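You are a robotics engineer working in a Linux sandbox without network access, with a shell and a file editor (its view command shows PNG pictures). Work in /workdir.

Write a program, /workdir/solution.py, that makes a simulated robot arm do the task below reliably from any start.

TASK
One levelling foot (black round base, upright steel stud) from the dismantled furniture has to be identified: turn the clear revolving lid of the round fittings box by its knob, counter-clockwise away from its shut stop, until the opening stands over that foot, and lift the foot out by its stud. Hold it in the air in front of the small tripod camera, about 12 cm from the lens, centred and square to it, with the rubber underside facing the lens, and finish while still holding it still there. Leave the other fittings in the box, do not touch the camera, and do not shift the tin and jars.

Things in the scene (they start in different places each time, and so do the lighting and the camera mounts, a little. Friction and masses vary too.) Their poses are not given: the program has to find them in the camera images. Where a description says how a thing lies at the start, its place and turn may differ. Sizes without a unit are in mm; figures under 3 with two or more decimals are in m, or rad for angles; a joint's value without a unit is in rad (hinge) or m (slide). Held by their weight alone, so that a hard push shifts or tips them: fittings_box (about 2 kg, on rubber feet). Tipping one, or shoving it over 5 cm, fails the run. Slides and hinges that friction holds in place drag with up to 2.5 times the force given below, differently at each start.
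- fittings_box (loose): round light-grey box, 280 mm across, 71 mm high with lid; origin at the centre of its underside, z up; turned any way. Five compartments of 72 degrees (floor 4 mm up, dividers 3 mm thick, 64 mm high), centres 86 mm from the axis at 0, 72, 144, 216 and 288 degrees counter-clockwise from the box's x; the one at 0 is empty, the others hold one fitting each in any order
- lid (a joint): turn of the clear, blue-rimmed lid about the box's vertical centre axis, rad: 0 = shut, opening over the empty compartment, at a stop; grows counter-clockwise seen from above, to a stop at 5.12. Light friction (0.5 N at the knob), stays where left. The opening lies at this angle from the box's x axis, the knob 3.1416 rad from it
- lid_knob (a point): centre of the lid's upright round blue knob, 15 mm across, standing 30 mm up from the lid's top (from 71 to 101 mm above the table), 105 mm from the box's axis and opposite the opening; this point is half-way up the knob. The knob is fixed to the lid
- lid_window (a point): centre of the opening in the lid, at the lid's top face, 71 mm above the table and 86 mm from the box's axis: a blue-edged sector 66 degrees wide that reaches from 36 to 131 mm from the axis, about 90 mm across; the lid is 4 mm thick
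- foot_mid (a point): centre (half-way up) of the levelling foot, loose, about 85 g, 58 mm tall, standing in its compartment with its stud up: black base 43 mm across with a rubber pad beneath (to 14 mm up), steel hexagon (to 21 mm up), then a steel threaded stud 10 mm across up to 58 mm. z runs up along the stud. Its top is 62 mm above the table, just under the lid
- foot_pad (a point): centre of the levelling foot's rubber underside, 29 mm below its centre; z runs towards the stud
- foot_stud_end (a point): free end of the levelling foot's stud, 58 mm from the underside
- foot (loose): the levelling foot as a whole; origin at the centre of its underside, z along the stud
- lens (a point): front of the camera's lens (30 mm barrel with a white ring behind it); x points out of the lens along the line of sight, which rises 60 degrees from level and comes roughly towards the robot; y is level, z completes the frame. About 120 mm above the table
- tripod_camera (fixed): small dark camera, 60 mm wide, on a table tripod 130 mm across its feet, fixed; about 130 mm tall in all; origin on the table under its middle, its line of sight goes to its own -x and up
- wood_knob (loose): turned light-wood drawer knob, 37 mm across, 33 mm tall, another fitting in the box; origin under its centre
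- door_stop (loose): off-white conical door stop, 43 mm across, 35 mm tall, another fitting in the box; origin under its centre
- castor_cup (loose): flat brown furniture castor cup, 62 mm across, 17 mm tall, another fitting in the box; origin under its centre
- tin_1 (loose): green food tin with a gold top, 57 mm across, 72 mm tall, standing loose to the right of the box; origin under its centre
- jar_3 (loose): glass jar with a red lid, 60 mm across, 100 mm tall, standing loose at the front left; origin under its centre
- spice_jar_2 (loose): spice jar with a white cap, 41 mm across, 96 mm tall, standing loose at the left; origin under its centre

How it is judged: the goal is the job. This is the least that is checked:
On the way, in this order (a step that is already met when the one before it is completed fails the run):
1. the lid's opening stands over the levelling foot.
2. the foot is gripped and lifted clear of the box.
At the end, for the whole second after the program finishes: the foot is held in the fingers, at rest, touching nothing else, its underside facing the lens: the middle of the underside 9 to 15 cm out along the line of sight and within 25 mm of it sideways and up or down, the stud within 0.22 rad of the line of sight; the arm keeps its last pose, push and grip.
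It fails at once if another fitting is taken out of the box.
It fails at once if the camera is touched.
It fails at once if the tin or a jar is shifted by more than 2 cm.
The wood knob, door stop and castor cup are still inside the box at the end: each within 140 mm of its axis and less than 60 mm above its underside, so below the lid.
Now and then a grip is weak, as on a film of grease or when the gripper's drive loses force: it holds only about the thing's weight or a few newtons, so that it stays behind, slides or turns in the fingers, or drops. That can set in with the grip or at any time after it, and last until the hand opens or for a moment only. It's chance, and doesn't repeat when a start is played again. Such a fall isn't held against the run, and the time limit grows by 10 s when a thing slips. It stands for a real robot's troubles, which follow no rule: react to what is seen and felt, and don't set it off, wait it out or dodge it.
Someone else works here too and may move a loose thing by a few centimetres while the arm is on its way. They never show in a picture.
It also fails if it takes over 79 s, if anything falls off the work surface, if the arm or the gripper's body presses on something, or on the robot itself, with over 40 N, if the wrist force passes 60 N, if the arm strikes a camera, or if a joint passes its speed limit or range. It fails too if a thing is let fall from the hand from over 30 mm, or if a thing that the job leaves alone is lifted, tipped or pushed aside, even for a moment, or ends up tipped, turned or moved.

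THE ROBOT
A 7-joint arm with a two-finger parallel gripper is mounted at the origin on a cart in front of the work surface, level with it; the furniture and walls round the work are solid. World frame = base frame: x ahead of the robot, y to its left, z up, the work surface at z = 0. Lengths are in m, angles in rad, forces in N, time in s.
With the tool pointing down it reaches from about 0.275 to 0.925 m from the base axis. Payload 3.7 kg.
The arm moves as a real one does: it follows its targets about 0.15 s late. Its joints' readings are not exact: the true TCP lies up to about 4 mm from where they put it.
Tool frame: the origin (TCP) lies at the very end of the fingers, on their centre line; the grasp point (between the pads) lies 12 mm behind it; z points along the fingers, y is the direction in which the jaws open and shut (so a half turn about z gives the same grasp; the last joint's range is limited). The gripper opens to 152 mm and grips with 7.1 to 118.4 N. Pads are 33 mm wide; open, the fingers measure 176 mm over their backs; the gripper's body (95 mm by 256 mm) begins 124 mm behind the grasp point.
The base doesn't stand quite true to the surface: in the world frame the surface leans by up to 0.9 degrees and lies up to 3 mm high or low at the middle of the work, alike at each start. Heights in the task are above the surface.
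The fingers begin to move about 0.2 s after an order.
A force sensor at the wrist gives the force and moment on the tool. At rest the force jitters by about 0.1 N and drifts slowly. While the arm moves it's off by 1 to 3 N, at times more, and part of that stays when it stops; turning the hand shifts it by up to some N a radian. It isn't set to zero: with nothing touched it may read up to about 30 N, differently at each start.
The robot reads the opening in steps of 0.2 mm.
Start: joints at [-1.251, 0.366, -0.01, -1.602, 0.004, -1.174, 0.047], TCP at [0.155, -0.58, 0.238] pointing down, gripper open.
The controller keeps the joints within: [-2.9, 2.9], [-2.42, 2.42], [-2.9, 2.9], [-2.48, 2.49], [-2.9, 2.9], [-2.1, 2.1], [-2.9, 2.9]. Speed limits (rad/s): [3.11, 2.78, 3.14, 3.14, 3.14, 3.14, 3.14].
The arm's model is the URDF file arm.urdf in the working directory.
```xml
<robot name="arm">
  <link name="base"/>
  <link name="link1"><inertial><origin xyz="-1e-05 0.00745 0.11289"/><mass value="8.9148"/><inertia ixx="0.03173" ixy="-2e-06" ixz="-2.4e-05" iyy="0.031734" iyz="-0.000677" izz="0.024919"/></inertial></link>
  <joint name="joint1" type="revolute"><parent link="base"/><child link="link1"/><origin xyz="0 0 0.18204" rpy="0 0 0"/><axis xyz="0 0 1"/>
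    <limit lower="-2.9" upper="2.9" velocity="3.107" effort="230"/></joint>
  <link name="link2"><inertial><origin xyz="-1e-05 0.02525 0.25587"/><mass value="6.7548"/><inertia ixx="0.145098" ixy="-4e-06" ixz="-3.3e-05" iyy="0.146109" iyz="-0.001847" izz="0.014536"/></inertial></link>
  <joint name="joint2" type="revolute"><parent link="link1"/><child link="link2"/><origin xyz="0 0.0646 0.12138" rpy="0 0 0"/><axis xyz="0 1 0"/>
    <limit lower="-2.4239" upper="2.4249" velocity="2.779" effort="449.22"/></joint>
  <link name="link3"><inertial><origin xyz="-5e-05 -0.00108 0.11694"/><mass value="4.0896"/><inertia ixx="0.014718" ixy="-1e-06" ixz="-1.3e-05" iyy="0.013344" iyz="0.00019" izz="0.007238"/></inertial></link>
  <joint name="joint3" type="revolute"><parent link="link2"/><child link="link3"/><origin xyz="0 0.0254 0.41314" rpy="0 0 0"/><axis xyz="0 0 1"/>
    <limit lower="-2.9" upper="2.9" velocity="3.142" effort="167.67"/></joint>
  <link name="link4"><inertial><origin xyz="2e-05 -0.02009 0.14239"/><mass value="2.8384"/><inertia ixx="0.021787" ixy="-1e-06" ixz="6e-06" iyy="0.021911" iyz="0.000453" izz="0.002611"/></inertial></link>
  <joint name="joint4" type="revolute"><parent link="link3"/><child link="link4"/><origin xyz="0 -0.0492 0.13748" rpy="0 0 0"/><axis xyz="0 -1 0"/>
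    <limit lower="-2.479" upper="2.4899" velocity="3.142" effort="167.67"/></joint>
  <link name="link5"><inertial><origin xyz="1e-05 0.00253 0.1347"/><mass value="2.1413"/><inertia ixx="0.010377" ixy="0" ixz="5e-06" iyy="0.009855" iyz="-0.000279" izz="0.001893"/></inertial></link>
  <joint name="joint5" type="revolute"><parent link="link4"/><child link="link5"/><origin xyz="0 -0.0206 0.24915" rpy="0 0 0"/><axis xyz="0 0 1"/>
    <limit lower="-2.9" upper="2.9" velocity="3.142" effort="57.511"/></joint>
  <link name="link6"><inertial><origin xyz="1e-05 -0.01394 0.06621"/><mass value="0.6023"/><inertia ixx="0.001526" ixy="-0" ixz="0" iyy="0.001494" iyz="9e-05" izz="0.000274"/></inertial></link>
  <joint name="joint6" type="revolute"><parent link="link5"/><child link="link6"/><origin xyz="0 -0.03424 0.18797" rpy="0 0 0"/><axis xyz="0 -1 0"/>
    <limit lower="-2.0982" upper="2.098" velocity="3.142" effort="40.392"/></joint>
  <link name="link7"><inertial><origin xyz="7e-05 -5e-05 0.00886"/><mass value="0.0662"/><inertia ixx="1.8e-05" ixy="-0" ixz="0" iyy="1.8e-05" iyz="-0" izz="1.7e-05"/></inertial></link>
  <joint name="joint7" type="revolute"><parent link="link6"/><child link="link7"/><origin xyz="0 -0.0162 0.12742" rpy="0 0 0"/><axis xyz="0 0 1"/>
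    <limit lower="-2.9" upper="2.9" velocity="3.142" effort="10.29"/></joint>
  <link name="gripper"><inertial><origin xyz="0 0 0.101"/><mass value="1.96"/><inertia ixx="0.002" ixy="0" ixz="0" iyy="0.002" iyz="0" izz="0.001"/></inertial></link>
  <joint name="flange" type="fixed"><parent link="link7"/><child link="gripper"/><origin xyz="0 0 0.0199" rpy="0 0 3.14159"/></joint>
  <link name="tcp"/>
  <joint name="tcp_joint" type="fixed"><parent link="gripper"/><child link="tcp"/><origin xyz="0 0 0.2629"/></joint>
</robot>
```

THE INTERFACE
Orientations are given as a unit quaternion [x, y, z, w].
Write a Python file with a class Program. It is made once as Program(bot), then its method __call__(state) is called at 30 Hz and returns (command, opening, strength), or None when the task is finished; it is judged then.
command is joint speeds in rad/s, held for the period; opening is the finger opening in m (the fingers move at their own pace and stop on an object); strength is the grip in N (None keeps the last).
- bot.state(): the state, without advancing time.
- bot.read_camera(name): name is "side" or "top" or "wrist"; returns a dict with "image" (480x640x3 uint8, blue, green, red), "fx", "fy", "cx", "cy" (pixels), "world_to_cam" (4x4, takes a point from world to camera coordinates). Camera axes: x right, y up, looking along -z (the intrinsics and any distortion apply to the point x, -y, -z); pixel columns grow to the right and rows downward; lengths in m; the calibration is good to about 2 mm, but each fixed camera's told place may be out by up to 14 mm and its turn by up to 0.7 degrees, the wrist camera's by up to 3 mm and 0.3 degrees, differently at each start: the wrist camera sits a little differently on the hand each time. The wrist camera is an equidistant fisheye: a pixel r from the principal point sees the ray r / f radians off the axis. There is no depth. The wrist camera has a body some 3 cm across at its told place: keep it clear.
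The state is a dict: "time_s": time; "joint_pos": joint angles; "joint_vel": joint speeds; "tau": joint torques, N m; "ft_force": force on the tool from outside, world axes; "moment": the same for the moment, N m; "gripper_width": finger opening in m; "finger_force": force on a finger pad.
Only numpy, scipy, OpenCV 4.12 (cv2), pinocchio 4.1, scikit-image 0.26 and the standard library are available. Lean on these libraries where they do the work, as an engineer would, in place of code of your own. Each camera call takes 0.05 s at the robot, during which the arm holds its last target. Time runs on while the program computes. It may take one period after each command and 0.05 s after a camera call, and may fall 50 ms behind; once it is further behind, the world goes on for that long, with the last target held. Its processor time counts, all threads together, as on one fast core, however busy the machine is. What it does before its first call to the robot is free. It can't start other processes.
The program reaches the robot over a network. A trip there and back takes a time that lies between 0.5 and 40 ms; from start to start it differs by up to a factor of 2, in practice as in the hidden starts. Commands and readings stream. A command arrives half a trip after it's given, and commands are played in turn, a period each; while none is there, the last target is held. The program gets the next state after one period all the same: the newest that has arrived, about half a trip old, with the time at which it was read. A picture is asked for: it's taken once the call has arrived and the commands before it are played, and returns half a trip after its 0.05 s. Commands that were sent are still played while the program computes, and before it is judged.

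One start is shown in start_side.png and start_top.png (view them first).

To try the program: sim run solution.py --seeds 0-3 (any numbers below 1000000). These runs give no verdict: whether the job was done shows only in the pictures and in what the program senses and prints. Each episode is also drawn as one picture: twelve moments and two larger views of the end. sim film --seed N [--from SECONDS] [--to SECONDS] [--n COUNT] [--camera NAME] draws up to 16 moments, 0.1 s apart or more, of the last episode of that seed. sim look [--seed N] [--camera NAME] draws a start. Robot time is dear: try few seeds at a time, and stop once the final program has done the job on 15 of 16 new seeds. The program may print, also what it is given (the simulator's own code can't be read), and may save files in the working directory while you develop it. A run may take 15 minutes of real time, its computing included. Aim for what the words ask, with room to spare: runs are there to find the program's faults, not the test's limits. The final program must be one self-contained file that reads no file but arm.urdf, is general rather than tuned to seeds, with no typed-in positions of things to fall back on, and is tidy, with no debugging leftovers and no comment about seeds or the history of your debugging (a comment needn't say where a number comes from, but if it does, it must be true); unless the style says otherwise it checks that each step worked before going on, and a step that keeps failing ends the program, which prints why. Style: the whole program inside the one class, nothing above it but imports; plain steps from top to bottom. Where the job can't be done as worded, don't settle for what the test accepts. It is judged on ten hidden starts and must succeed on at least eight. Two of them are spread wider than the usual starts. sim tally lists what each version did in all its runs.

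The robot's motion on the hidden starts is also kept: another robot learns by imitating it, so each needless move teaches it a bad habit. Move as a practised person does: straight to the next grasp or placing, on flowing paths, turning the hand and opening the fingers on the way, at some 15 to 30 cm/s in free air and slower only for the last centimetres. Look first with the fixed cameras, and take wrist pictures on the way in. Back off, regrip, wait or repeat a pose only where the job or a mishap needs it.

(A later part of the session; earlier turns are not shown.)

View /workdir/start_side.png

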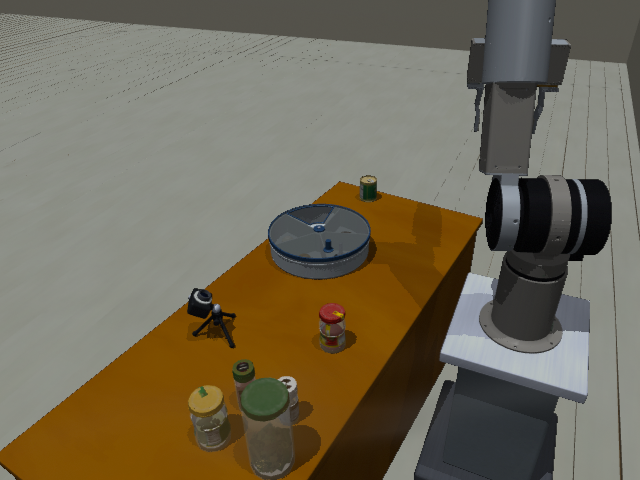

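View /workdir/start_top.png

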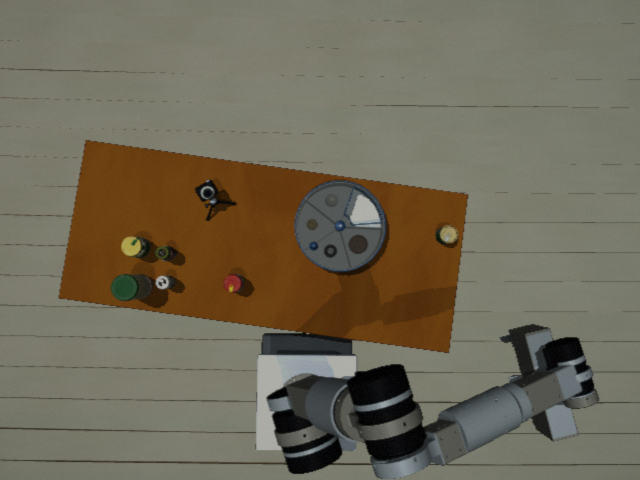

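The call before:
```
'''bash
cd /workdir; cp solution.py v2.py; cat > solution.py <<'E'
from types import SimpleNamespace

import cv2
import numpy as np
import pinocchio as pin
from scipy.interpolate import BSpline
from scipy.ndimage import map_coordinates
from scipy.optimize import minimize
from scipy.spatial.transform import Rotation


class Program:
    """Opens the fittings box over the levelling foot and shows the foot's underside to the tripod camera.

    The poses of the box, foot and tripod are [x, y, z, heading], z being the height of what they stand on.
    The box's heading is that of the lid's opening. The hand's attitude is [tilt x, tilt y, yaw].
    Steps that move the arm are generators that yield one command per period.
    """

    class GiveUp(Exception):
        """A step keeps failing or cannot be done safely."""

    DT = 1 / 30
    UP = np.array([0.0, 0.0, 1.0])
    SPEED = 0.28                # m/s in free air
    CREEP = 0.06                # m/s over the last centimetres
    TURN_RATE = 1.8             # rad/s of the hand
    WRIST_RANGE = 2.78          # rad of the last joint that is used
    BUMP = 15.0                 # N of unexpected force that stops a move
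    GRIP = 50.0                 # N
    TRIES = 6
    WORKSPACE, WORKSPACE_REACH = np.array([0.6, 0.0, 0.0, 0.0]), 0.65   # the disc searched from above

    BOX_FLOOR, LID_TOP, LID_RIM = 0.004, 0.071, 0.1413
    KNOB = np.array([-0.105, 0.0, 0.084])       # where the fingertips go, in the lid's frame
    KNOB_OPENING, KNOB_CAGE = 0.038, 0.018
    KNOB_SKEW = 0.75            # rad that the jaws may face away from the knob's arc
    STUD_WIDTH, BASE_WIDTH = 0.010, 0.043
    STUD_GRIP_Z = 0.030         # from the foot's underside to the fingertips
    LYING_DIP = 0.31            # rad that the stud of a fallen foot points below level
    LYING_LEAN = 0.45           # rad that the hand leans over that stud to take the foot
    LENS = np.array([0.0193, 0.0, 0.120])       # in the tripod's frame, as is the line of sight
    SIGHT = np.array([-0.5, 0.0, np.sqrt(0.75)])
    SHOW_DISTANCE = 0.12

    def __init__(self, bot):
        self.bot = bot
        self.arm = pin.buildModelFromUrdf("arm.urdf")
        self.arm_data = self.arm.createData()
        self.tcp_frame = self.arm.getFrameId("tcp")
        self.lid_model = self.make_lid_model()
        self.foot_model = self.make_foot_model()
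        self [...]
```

```text
   box [ 0.5146 -0.1941  0.     -2.6978] 0.3121 1.0   foot [ 0.5578 -0.1189  0.004   0.    ] 0.4353 1.0   foot [ 0.5255 -0.2931  0.004   0.    ] -0.0007 1.0   tripod [0.5939 0.2989 0.     0.6116] 0.5536
   box [0.5364 0.0433 0.     2.719 ] 0.3038 1.0   foot [ 0.4771 -0.0162  0.004   0.    ] 0.4805 1.0   foot [0.5671 0.1311 0.004  0.    ] 0.0039 1.0   tripod [0.6374 0.3492 0.     0.3926] 0.5051
   box [ 0.4783 -0.2548  0.     -3.0107] 0.3314 1.0   foot [ 0.5517 -0.3079  0.004   0.    ] 0.442 1.0   foot [ 0.4415 -0.3453  0.004   0.    ] -0.002 1.0   tripod [0.5979 0.1634 0.     0.3506] 0.5001
   box [ 0.5014 -0.1955  0.      0.2565] 0.3178 1.0   foot [ 0.4427 -0.2596  0.004   0.    ] 0.4009 1.0   foot [ 0.564  -0.2365  0.004   0.    ] -0.0183 1.0   tripod [0.5782 0.3    0.     0.3801] 0.5272
   box [ 0.5479 -0.1164  0.     -2.5422] 0.2804 1.0   foot [ 0.6291 -0.1302  0.004   0.    ] 0.5097 1.0   foot [ 0.4927 -0.0706  0.004   0.    ] -0.0024 1.0   tripod [0.604  0.2253 0.     0.3542] 0.601
   box [ 0.5115  0.0055  0.     -1.0864] 0.2416 1.0   foot [ 0.444  -0.0463  0.004   0.    ] 0.5356 1.0   foot [0.5947 0.0131 0.004  0.    ] 0.1608 1.0   tripod [0.6227 0.2104 0.     0.2169] 0.5736
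   box [ 0.5478 -0.1629  0.     -0.7528] 0.271 1.0   foot [ 0.5327 -0.0827  0.004   0.    ] 0.4561 1.0   tripod [0.6222 0.2883 0.     0.1917] 0.4478
   box [0.5528 0.0101 0.     1.7497] 0.2182 1.0   foot [ 0.6165 -0.0566  0.004   0.    ] 0.4627 1.0   tripod [0.6581 0.2336 0.     0.308 ] 0.6109
   box [ 0.5679 -0.0469  0.     -1.3243] 0.3326 1.0   foot [ 0.6577 -0.058   0.004   0.    ] 0.4013 1.0   foot [0.6193 0.0237 0.004  0.    ] -0.0018 1.0   tripod [0.6489 0.2309 0.     0.3608] 0.5899
   box [ 0.5598 -0.1701  0.     -2.1628] 0.3027 1.0   foot [ 0.5624 -0.0863  0.004   0.    ] 0.4379 1.0   tripod [0.6731 0.1502 0.     0.2316] 0.4766
   box [ 0.5738 -0.1605  0.      1.8884] 0.3193 1.0   foot [ 0.6485 -0.1236  0.004   0.    ] 0.5129 1.0   foot [ 0.4883 -0.1366  0.004   0.    ] -0.0049 1.0   tripod [0.6841 0.2131 0.     0.458 ] 0.5526
   box [ 0.5024 -0.0279  0.     -2.5368] 0.2849 1.0   foot [0.5345 0.0509 0.004  0.    ] 0.4936 1.0   foot [0.4453 0.0345 0.004  0.    ] 0.0011 1.0   tripod [0.6436 0.1929 0.     0.2317] 0.4505
ef9274
   box [ 0.5202 -0.0402  0.     -1.231 ] 0.2775 1.0   foot [0.5638 0.0343 0.004  0.    ] 0.3781 1.0   tripod [0.5824 0.3077 0.     0.1299] 0.4324
2   box [ 0.5016 -0.0513  0.0013 -1.2142] 0.8263 0.7205   foot [0.5427 0.0223 0.0053 0.    ] 0.507 1.0   foot [ 0.5588 -0.0008  0.0053  0.    ] -0.0025 1.0   t 0.024
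3   box [ 0.5029 -0.0522  0.002  -1.2134] 0.7969 0.854   foot [0.5445 0.0224 0.006  0.    ] 0.5166 1.0   foot [ 0.5587 -0.0025  0.006   0.    ] -0.0027 1.0   t 0.019
4   box [ 0.5037 -0.0523  0.0026 -1.2168] 0.8298 0.8137   foot [0.5451 0.0225 0.0066 0.    ] 0.5229 1.0   foot [ 0.5578 -0.0037  0.0066  0.    ] -0.0013 1.0   t 0.021
5   box [ 0.503  -0.0516  0.0009  1.0612] 0.846 0.6242   foot [0.5448 0.0232 0.0049 0.    ] 0.8181 1.0   foot [ 0.5566 -0.0036  0.0049  0.    ] -0.0099 1.0   t 0.021
6   box [ 0.5032 -0.0522  0.0009  1.0585] 0.9098 0.3385   foot [0.5455 0.0226 0.0049 0.    ] 0.7606 0.8333   foot [0.5418 0.0517 0.0049 0.    ] -0.0059 0.7917   t 0.019
7   box [ 0.5032 -0.0525  0.0013  1.0606] 0.8408 0.4658   foot [0.5459 0.0223 0.0053 0.    ] 0.7725 1.0   foot [0.5403 0.05   0.0053 0.    ] -0.0128 0.875   t 0.019
8   box [ 0.5033 -0.0527  0.0008  1.0638] 0.8899 0.5217   foot [0.5455 0.0219 0.0048 0.    ] 0.7898 1.0   foot [ 0.553  -0.0046  0.0048  0.    ] -0.002 0.8333   t 0.02
9   box [ 0.501  -0.0521  0.0012  1.0607] 0.8099 0.5031   t 0.019
10   box [ 0.5004 -0.051   0.0012  1.0604] 0.8481 0.3106   t 0.013
11   box [ 0.5027 -0.0526  0.0021  1.0603] 0.8679 0.6398   foot [0.545  0.0215 0.0061 0.    ] 0.7981 1.0   foot [0.5161 0.0198 0.0061 0.    ] 0.0015 0.6667   t 0.02
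12   box [ 0.5035 -0.0525  0.0021  1.0588] 0.8751 0.3447   foot [0.5457 0.0221 0.0061 0.    ] 0.7853 0.8333   foot [0.5576 0.049  0.0061 0.    ] -0.0006 0.75   t 0.019
13   tripod [0.6097 0.2798 0.     0.0635] 0.239   t 0.011
14   tripod [0.5595 0.2931 0.     0.143 ] 0.7386   t 0.009
15   tripod [0.5612 0.2929 0.     0.1261] 0.8535   t 0.009
16   tripod [0.564  0.2934 0.     0.1438] 0.6261   t 0.009
17   miss [-0.001   0.     -0.0007] 0.4931 0.6313 [-0.0039 -0.0007 -0.0016]   t 0.042
18   tripod [0.5642 0.2935 0.     0.1425] 0.636   t 0.008
ea35fd
   box [ 0.5284  0.0336  0.     -2.2951] 0.2332 1.0   foot [ 0.5634 -0.0414  0.004   0.    ] 0.4724 1.0   foot [0.5458 0.1145 0.004  0.    ] 0.1287 1.0   tripod [0.6281 0.3495 0.     0.3074] 0.4607
2   box [ 0.5304  0.0252 -0.0004 -2.2738] 0.7004 0.6242   foot [ 0.5667 -0.0491  0.0036  0.    ] 0.4378 1.0   foot [ 0.5364 -0.0411  0.0036  0.    ] -0.0551 0.9167   t 0.02
3   box [ 0.5321  0.023  -0.0004 -2.2721] 0.6057 0.3696   t 0.019
4   box [ 0.5312  0.0212 -0.0004 -2.2712] 0.8939 0.264   t 0.015
5   box [ 0.5309  0.0215 -0.0004 -2.2831] 0.8933 0.2764   t 0.014
6   box [ 0.5312  0.0208 -0.0004 -2.2743] 0.9398 0.2764   t 0.014
7   box [ 0.5319  0.0178  0.0011 -1.1444] 0.7267 0.5745   foot [ 0.5639 -0.0279  0.0051  0.    ] -0.001 0.625   t 0.02
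8   box [ 0.5291  0.0216 -0.0013 -1.1455] 0.8556 0.6957   foot [ 0.5652 -0.0526  0.0027  0.    ] 0.7388 0.9583   foot [ 0.5856 -0.0314  0.0027  0.    ] -0.0073 0.875   t 0.02
9   t 0.002
10   tripod [0.6283 0.3383 0.     0.3324] 0.7041   t 0.008
11   tripod [0.6304 0.3386 0.     0.3233] 0.6817   t 0.008
12   tripod [0.6326 0.3343 0.     0.3165] 0.6922   t 0.009
13   miss [-0.0009 -0.0011  0.001 ] 0.5389 0.6443 [-0.0026  0.0058 -0.0098]   t 0.042
14   tripod [0.6325 0.3341 0.     0.3064] 0.7326   t 0.009
428e47
   box [ 0.5568 -0.1382  0.      2.3536] 0.335 1.0   foot [ 0.638  -0.1599  0.004   0.    ] 0.4447 1.0   foot [ 0.572  -0.2338  0.004   0.    ] -0.0026 1.0   tripod [0.6273 0.1844 0.     0.2024] 0.5654
2   box [ 0.5537 -0.1518  0.0021  2.3644] 0.7387 0.472   foot [ 0.6341 -0.174   0.0061  0.    ] 0.5349 0.8333   foot [ 0.6048 -0.1859  0.0061  0.    ] -0.0031 0.9583   t 0.021
3   box [ 0.5544 -0.1531  0.0021  2.3515] 0.7954 0.3509   foot [ 0.6351 -0.1746  0.0061  0.    ] 0.5224 1.0   foot [ 0.6522 -0.1998  0.0061  0.    ] -0.0036 0.8333   t 0.02
4   box [ 0.5546 -0.1534  0.0021  2.3476] 0.8409 0.3043   foot [ 0.6649 -0.1733  0.0061  0.    ] -0.0108 0.7083   t 0.02
5   box [ 0.5557 -0.1531  0.0021 -0.2431] 0.8454 0.6925   t 0.023
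6   box [ 0.556  -0.1538  0.0021 -0.2466] 0.7963 0.705   foot [ 0.6366 -0.1756  0.0061  0.    ] 0.656 0.9583   foot [ 0.6426 -0.1492  0.0061  0.    ] -0.0024 0.8333   t 0.024
7   t 0.002
8   tripod [0.6259 0.1682 0.     0.211 ] 0.8418   t 0.009
9   tripod [0.6278 0.1677 0.     0.1955] 0.7532   t 0.008
10   tripod [0.6306 0.1668 0.     0.198 ] 0.5485   t 0.009
11   miss [-0.0024 -0.0003 -0.0011] 0.3473 0.6769 [ 0.0109  0.0053 -0.0004]   t 0.043
12   tripod [0.6307 0.1671 0.     0.2082] 0.5491   t 0.008
d98348
   box [ 0.5227  0.0626  0.     -1.4243] 0.2871 1.0   foot [0.4466 0.0364 0.004  0.    ] 0.5428 1.0   foot [0.5777 0.1275 0.004  0.    ] 0.1384 1.0   tripod [0.6694 0.2221 0.     0.4254] 0.6004
2   box [ 0.5178  0.0488  0.0021 -1.4137] 0.8677 0.6925   foot [0.4422 0.02   0.0061 0.    ] 0.7024 1.0   foot [0.4708 0.0242 0.0061 0.    ] -0.001 1.0   t 0.024
3   box [ 0.5191  0.0479  0.002  -1.4143] 0.875 0.8261   foot [0.4436 0.0201 0.006  0.    ] 0.6992 1.0   foot [0.4201 0.0367 0.006  0.    ] -0.0035 1.0   t 0.022
4   box [ 0.5195  0.0475  0.0019 -1.4144] 0.8959 0.7764   foot [0.4443 0.0203 0.0059 0.    ] 0.6986 1.0   foot [0.4528 0.0503 0.0059 0.    ] -0.0114 1.0   t 0.021
5   box [ 0.5179  0.0474  0.0015 -2.8205] 0.8667 0.6366   foot [0.4424 0.0198 0.0055 0.    ] 0.9411 1.0   foot [0.4693 0.0305 0.0055 0.    ] -0.002 0.6667   t 0.019
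6   box [ 0.5175  0.0483  0.0015 -2.8192] 0.8795 0.4286   foot [0.4414 0.0206 0.0055 0.    ] 0.945 0.9583   foot [0.4179 0.0393 0.0055 0.    ] -0.0019 1.0   t 0.019
7   t 0.002
8   tripod [0.6412 0.1847 0.     0.3866] 0.2187   t 0.01
9   tripod [0.6634 0.2088 0.     0.4555] 0.8224   t 0.008
10   tripod [0.6648 0.2062 0.     0.4449] 0.9021   t 0.008
11   miss [ 0.0009  0.0015 -0.0015] 0.4689 0.7169 [ 0.0105  0.0069 -0.0025]   t 0.042
12   tripod [0.6649 0.2066 0.     0.4556] 0.8796   t 0.009
3f825e
   box [ 0.5014 -0.1955  0.      0.2565] 0.3178 1.0   foot [ 0.4427 -0.2596  0.004   0.    ] 0.4009 1.0   foot [ 0.564  -0.2365  0.004   0.    ] -0.0183 1.0   tripod [0.5782 0.3    0.     0.3801] 0.5272
2   box [ 0.5674 -0.2405  0.      0.2565] 0.0 0.0093   t 0.018
3   box [ 0.4988 -0.1781  0.      0.386 ] 0.477 0.2422   foot [ 0.4161 -0.2434  0.004   0.    ] -0.0062 0.7917   t 0.021
4   box [ 0.5006 -0.1795  0.      0.2487] 0.8298 0.3106   foot [ 0.4518 -0.2709  0.004   0.    ] -0.0004 0.75   t 0.019
5   box [ 0.5004 -0.181   0.0021 -2.2908] 0.7865 0.646   t 0.02
6   box [ 0.5    -0.1803  0.0022 -2.2926] 0.7443 0.7174   foot [ 0.442  -0.244   0.0062  0.    ] 0.8876 0.875   foot [ 0.4292 -0.2165  0.0062  0.    ] -0.0054 0.8333   t 0.021
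7   t 0.002
8   t 0.002
9   t 0.002
10   miss [-0.0159 -0.0048 -0.0041] 0.4887 0.0317 [0.0114 0.0053 0.0003]   t 0.042
16978.81
   box [ 0.5115  0.0055  0.     -1.0864] 0.2416 1.0   foot [ 0.444  -0.0463  0.004   0.    ] 0.5356 1.0   foot [0.5947 0.0131 0.004  0.    ] 0.1608 1.0   tripod [0.6227 0.2104 0.     0.2169] 0.5736
2   box [0.5111 0.0063 0.     1.4219] 0.5101 0.2981   foot [ 0.4436 -0.0481  0.004   0.    ] 0.6874 0.7083   foot [ 0.4379 -0.0769  0.004   0.    ] -0.0032 0.6667   t 0.02
3   box [ 0.5129  0.0051 -0.0003 -1.0701] 0.6942 0.7267   foot [ 0.4454 -0.048   0.0037  0.    ] 0.689 1.0   foot [ 0.4656 -0.0265  0.0037  0.    ] -0.0019 1.0   t 0.021
4   box [ 0.5135  0.0048  0.     -1.069 ] 0.741 0.8075   foot [ 0.4465 -0.0475  0.004   0.    ] 0.6808 1.0   foot [ 0.4433 -0.0158  0.004   0.    ] -0.0027 1.0   t 0.02
5   box [ 0.5127  0.0035 -0.0012 -2.4856] 0.8523 0.6646   foot [ 0.4465 -0.0488  0.0028  0.    ] 0.9391 1.0   foot [ 0.4327 -0.0223  0.0028  0.    ] -0.0003 0.875   t 0.022
6   box [ 0.5121  0.0043 -0.0012 -2.4839] 0.779 0.6863   foot [ 0.4452 -0.0487  0.0028  0.    ] 0.9382 0.7917   foot [ 0.4412 -0.0178  0.0028  0.    ] -0.0002 0.875   t 0.02
7   box [ 0.5119  0.0046 -0.0011 -2.4811] 0.7712 0.6677   foot [ 0.4452 -0.0488  0.0029  0.    ] 0.9413 0.875   foot [ 0.4429 -0.0182  0.0029  0.    ] 0.0041 0.8333   t 0.021
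8   tripod [0.6188 0.2111 0.     0.2311] 0.95   t 0.009
9   tripod [0.6211 0.2095 0.     0.2325] 0.9284   t 0.009
10   tripod [0.6238 0.209  0.     0.2355] 0.8678   t 0.009
11   miss [-0.0022 -0.0012  0.0002] 0.4924 0.6895 [ 0.0017  0.0013 -0.0007]   t 0.042
16978.70
   box [0.5364 0.0433 0.     2.719 ] 0.3038 1.0   foot [ 0.4771 -0.0162  0.004   0.    ] 0.4805 1.0   foot [0.5671 0.1311 0.004  0.    ] 0.0039 1.0   tripod [0.6374 0.3492 0.     0.3926] 0.5051
2   box [ 0.5437  0.0206 -0.001   2.735 ] 0.7366 0.7205   foot [ 0.5172 -0.037   0.003   0.    ] -0.0067 0.9167   t 0.021
3   box [ 0.5447  0.0187 -0.001   2.7342] 0.8251 0.3944   t 0.018
4   box [ 0.545   0.0183 -0.001   2.7237] 0.7806 0.3323   t 0.014
5   box [ 0.5471  0.0192 -0.0001  3.9383] 0.8159 0.587   t 0.021
6   box [0.5462 0.0202 0.0007 3.9347] 0.8071 0.6894   foot [ 0.4871 -0.0407  0.0047  0.    ] 0.8243 0.8333   foot [ 0.4708 -0.0166  0.0047  0.    ] -0.0006 0.9167   t 0.02
7   box [0.5458 0.0207 0.0006 3.9385] 0.8133 0.6646   foot [ 0.4872 -0.0401  0.0046  0.    ] 0.7383 0.9167   foot [ 0.4861 -0.0098  0.0046  0.    ] -0.0071 0.875   t 0.02
8   tripod [0.644  0.3255 0.     0.4079] 0.7143   t 0.008
9   tripod [0.6464 0.3248 0.     0.407 ] 0.6839   t 0.009
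10   tripod [0.6498 0.324  0.     0.4101] 0.7007   t 0.008
11   miss [-0.0013 -0.0001 -0.0007] 0.4424 0.6964 [-0.0046 -0.0011 -0.0013]   t 0.041
16978.74
   box [ 0.4783 -0.2548  0.     -3.0107] 0.3314 1.0   foot [ 0.5517 -0.3079  0.004   0.    ] 0.442 1.0   foot [ 0.4415 -0.3453  0.004   0.    ] -0.002 1.0   tripod [0.5979 0.1634 0.     0.3506] 0.5001
2   box [ 0.4636 -0.259   0.     -3.    ] 0.8077 0.4099   foot [ 0.5364 -0.3115  0.004   0.    ] 0.6045 1.0   foot [ 0.5173 -0.291   0.004   0.    ] -0.0024 0.6667   t 0.021
3   box [ 0.4641 -0.2604  0.0006 -3.0032] 0.7769 0.5435   foot [ 0.5373 -0.3129  0.0046  0.    ] 0.6131 1.0   foot [ 0.5338 -0.3413  0.0046  0.    ] -0.0023 1.0   t 0.02
4   box [ 0.4641 -0.2613  0.0015 -2.9968] 0.7603 0.5901   foot [ 0.5375 -0.3137  0.0055  0.    ] 0.6233 1.0   foot [ 0.5349 -0.3417  0.0055  0.    ] -0.0021 1.0   t 0.02
5   box [ 0.4615 -0.2634  0.0009 -0.6368] 0.7102 0.6056   t 0.021
6   box [ 0.4608 -0.2637  0.0001 -0.6398] 0.7471 0.6988   foot [ 0.5365 -0.3125  0.0041  0.    ] 0.8892 0.7917   foot [ 0.5509 -0.2865  0.0041  0.    ] -0.0086 0.7083   t 0.02
7   box [ 0.4601 -0.2635 -0.0003 -0.6467] 0.7483 0.7391   foot [ 0.5358 -0.3118  0.0037  0.    ] 0.8993 0.9167   foot [ 0.5639 -0.3149  0.0037  0.    ] -0.005 0.7917   t 0.02
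8   tripod [0.5808 0.157  0.     0.3764] 0.9267   t 0.008
9   tripod [0.583  0.156  0.     0.3553] 0.918   t 0.009
10   tripod [0.5857 0.1545 0.     0.3599] 0.8345   t 0.009
11   miss [-0.003  -0.0018  0.0004] 0.4968 0.6473 [ 0.0152  0.0116 -0.0058]   t 0.041
add80c
   box [ 0.5115  0.0055  0.     -1.0864] 0.2416 1.0   foot [ 0.444  -0.0463  0.004   0.    ] 0.5356 1.0   foot [0.5947 0.0131 0.004  0.    ] 0.1608 1.0   tripod [0.6227 0.2104 0.     0.2169] 0.5736
2   box [ 0.5114  0.0052 -0.0013 -1.066 ] 0.8248 0.8634   foot [ 0.4442 -0.0485  0.0027  0.    ] 0.6974 1.0   foot [ 0.4555 -0.0753  0.0027  0.    ] -0.0011 1.0   t 0.021
3   box [ 0.5127  0.0044 -0.0008 -1.0686] 0.8787 0.854   foot [ 0.446  -0.0486  0.0032  0.    ] 0.6936 1.0   foot [ 0.4639 -0.0252  0.0032  0.    ] -0.0012 1.0   t 0.02
4   box [ 0.5134  0.0041 -0.0004 -1.07  ] 0.7379 0.7702   foot [ 0.4466 -0.0483  0.0036  0.    ] 0.6821 1.0   foot [ 0.4419 -0.017   0.0036  0.    ] -0.0066 1.0   t 0.019
5   box [ 0.5126  0.0038 -0.0012 -2.5324] 0.8045 0.618   t 0.02
6   box [ 0.5124  0.0044 -0.0008 -2.5312] 0.7908 0.7112   foot [ 0.4447 -0.0492  0.0032  0.    ] 0.9421 0.75   foot [ 0.4446 -0.0185  0.0032  0.    ] 0.0 0.6667   t 0.021
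7   box [ 0.513   0.0029 -0.0008 -2.5217] 0.8174 0.4441   t 0.018
8   box [ 0.513   0.0027 -0.0008 -2.5362] 0.8555 0.3075   t 0.014
9   box [ 0.5125  0.0037 -0.0012 -2.4851] 0.8167 0.587   t 0.019
10   box [ 0.5123  0.0042 -0.0008 -2.4835] 0.7896 0.7081   foot [ 0.4449 -0.049   0.0032  0.    ] 0.94 0.7917   foot [ 0.4411 -0.0186  0.0032  0.    ] 0.0 0.7917   t 0.018
11   box [ 0.5128  0.0032 -0.0016 -2.4789] 0.8208 0.4534   t 0.017
```

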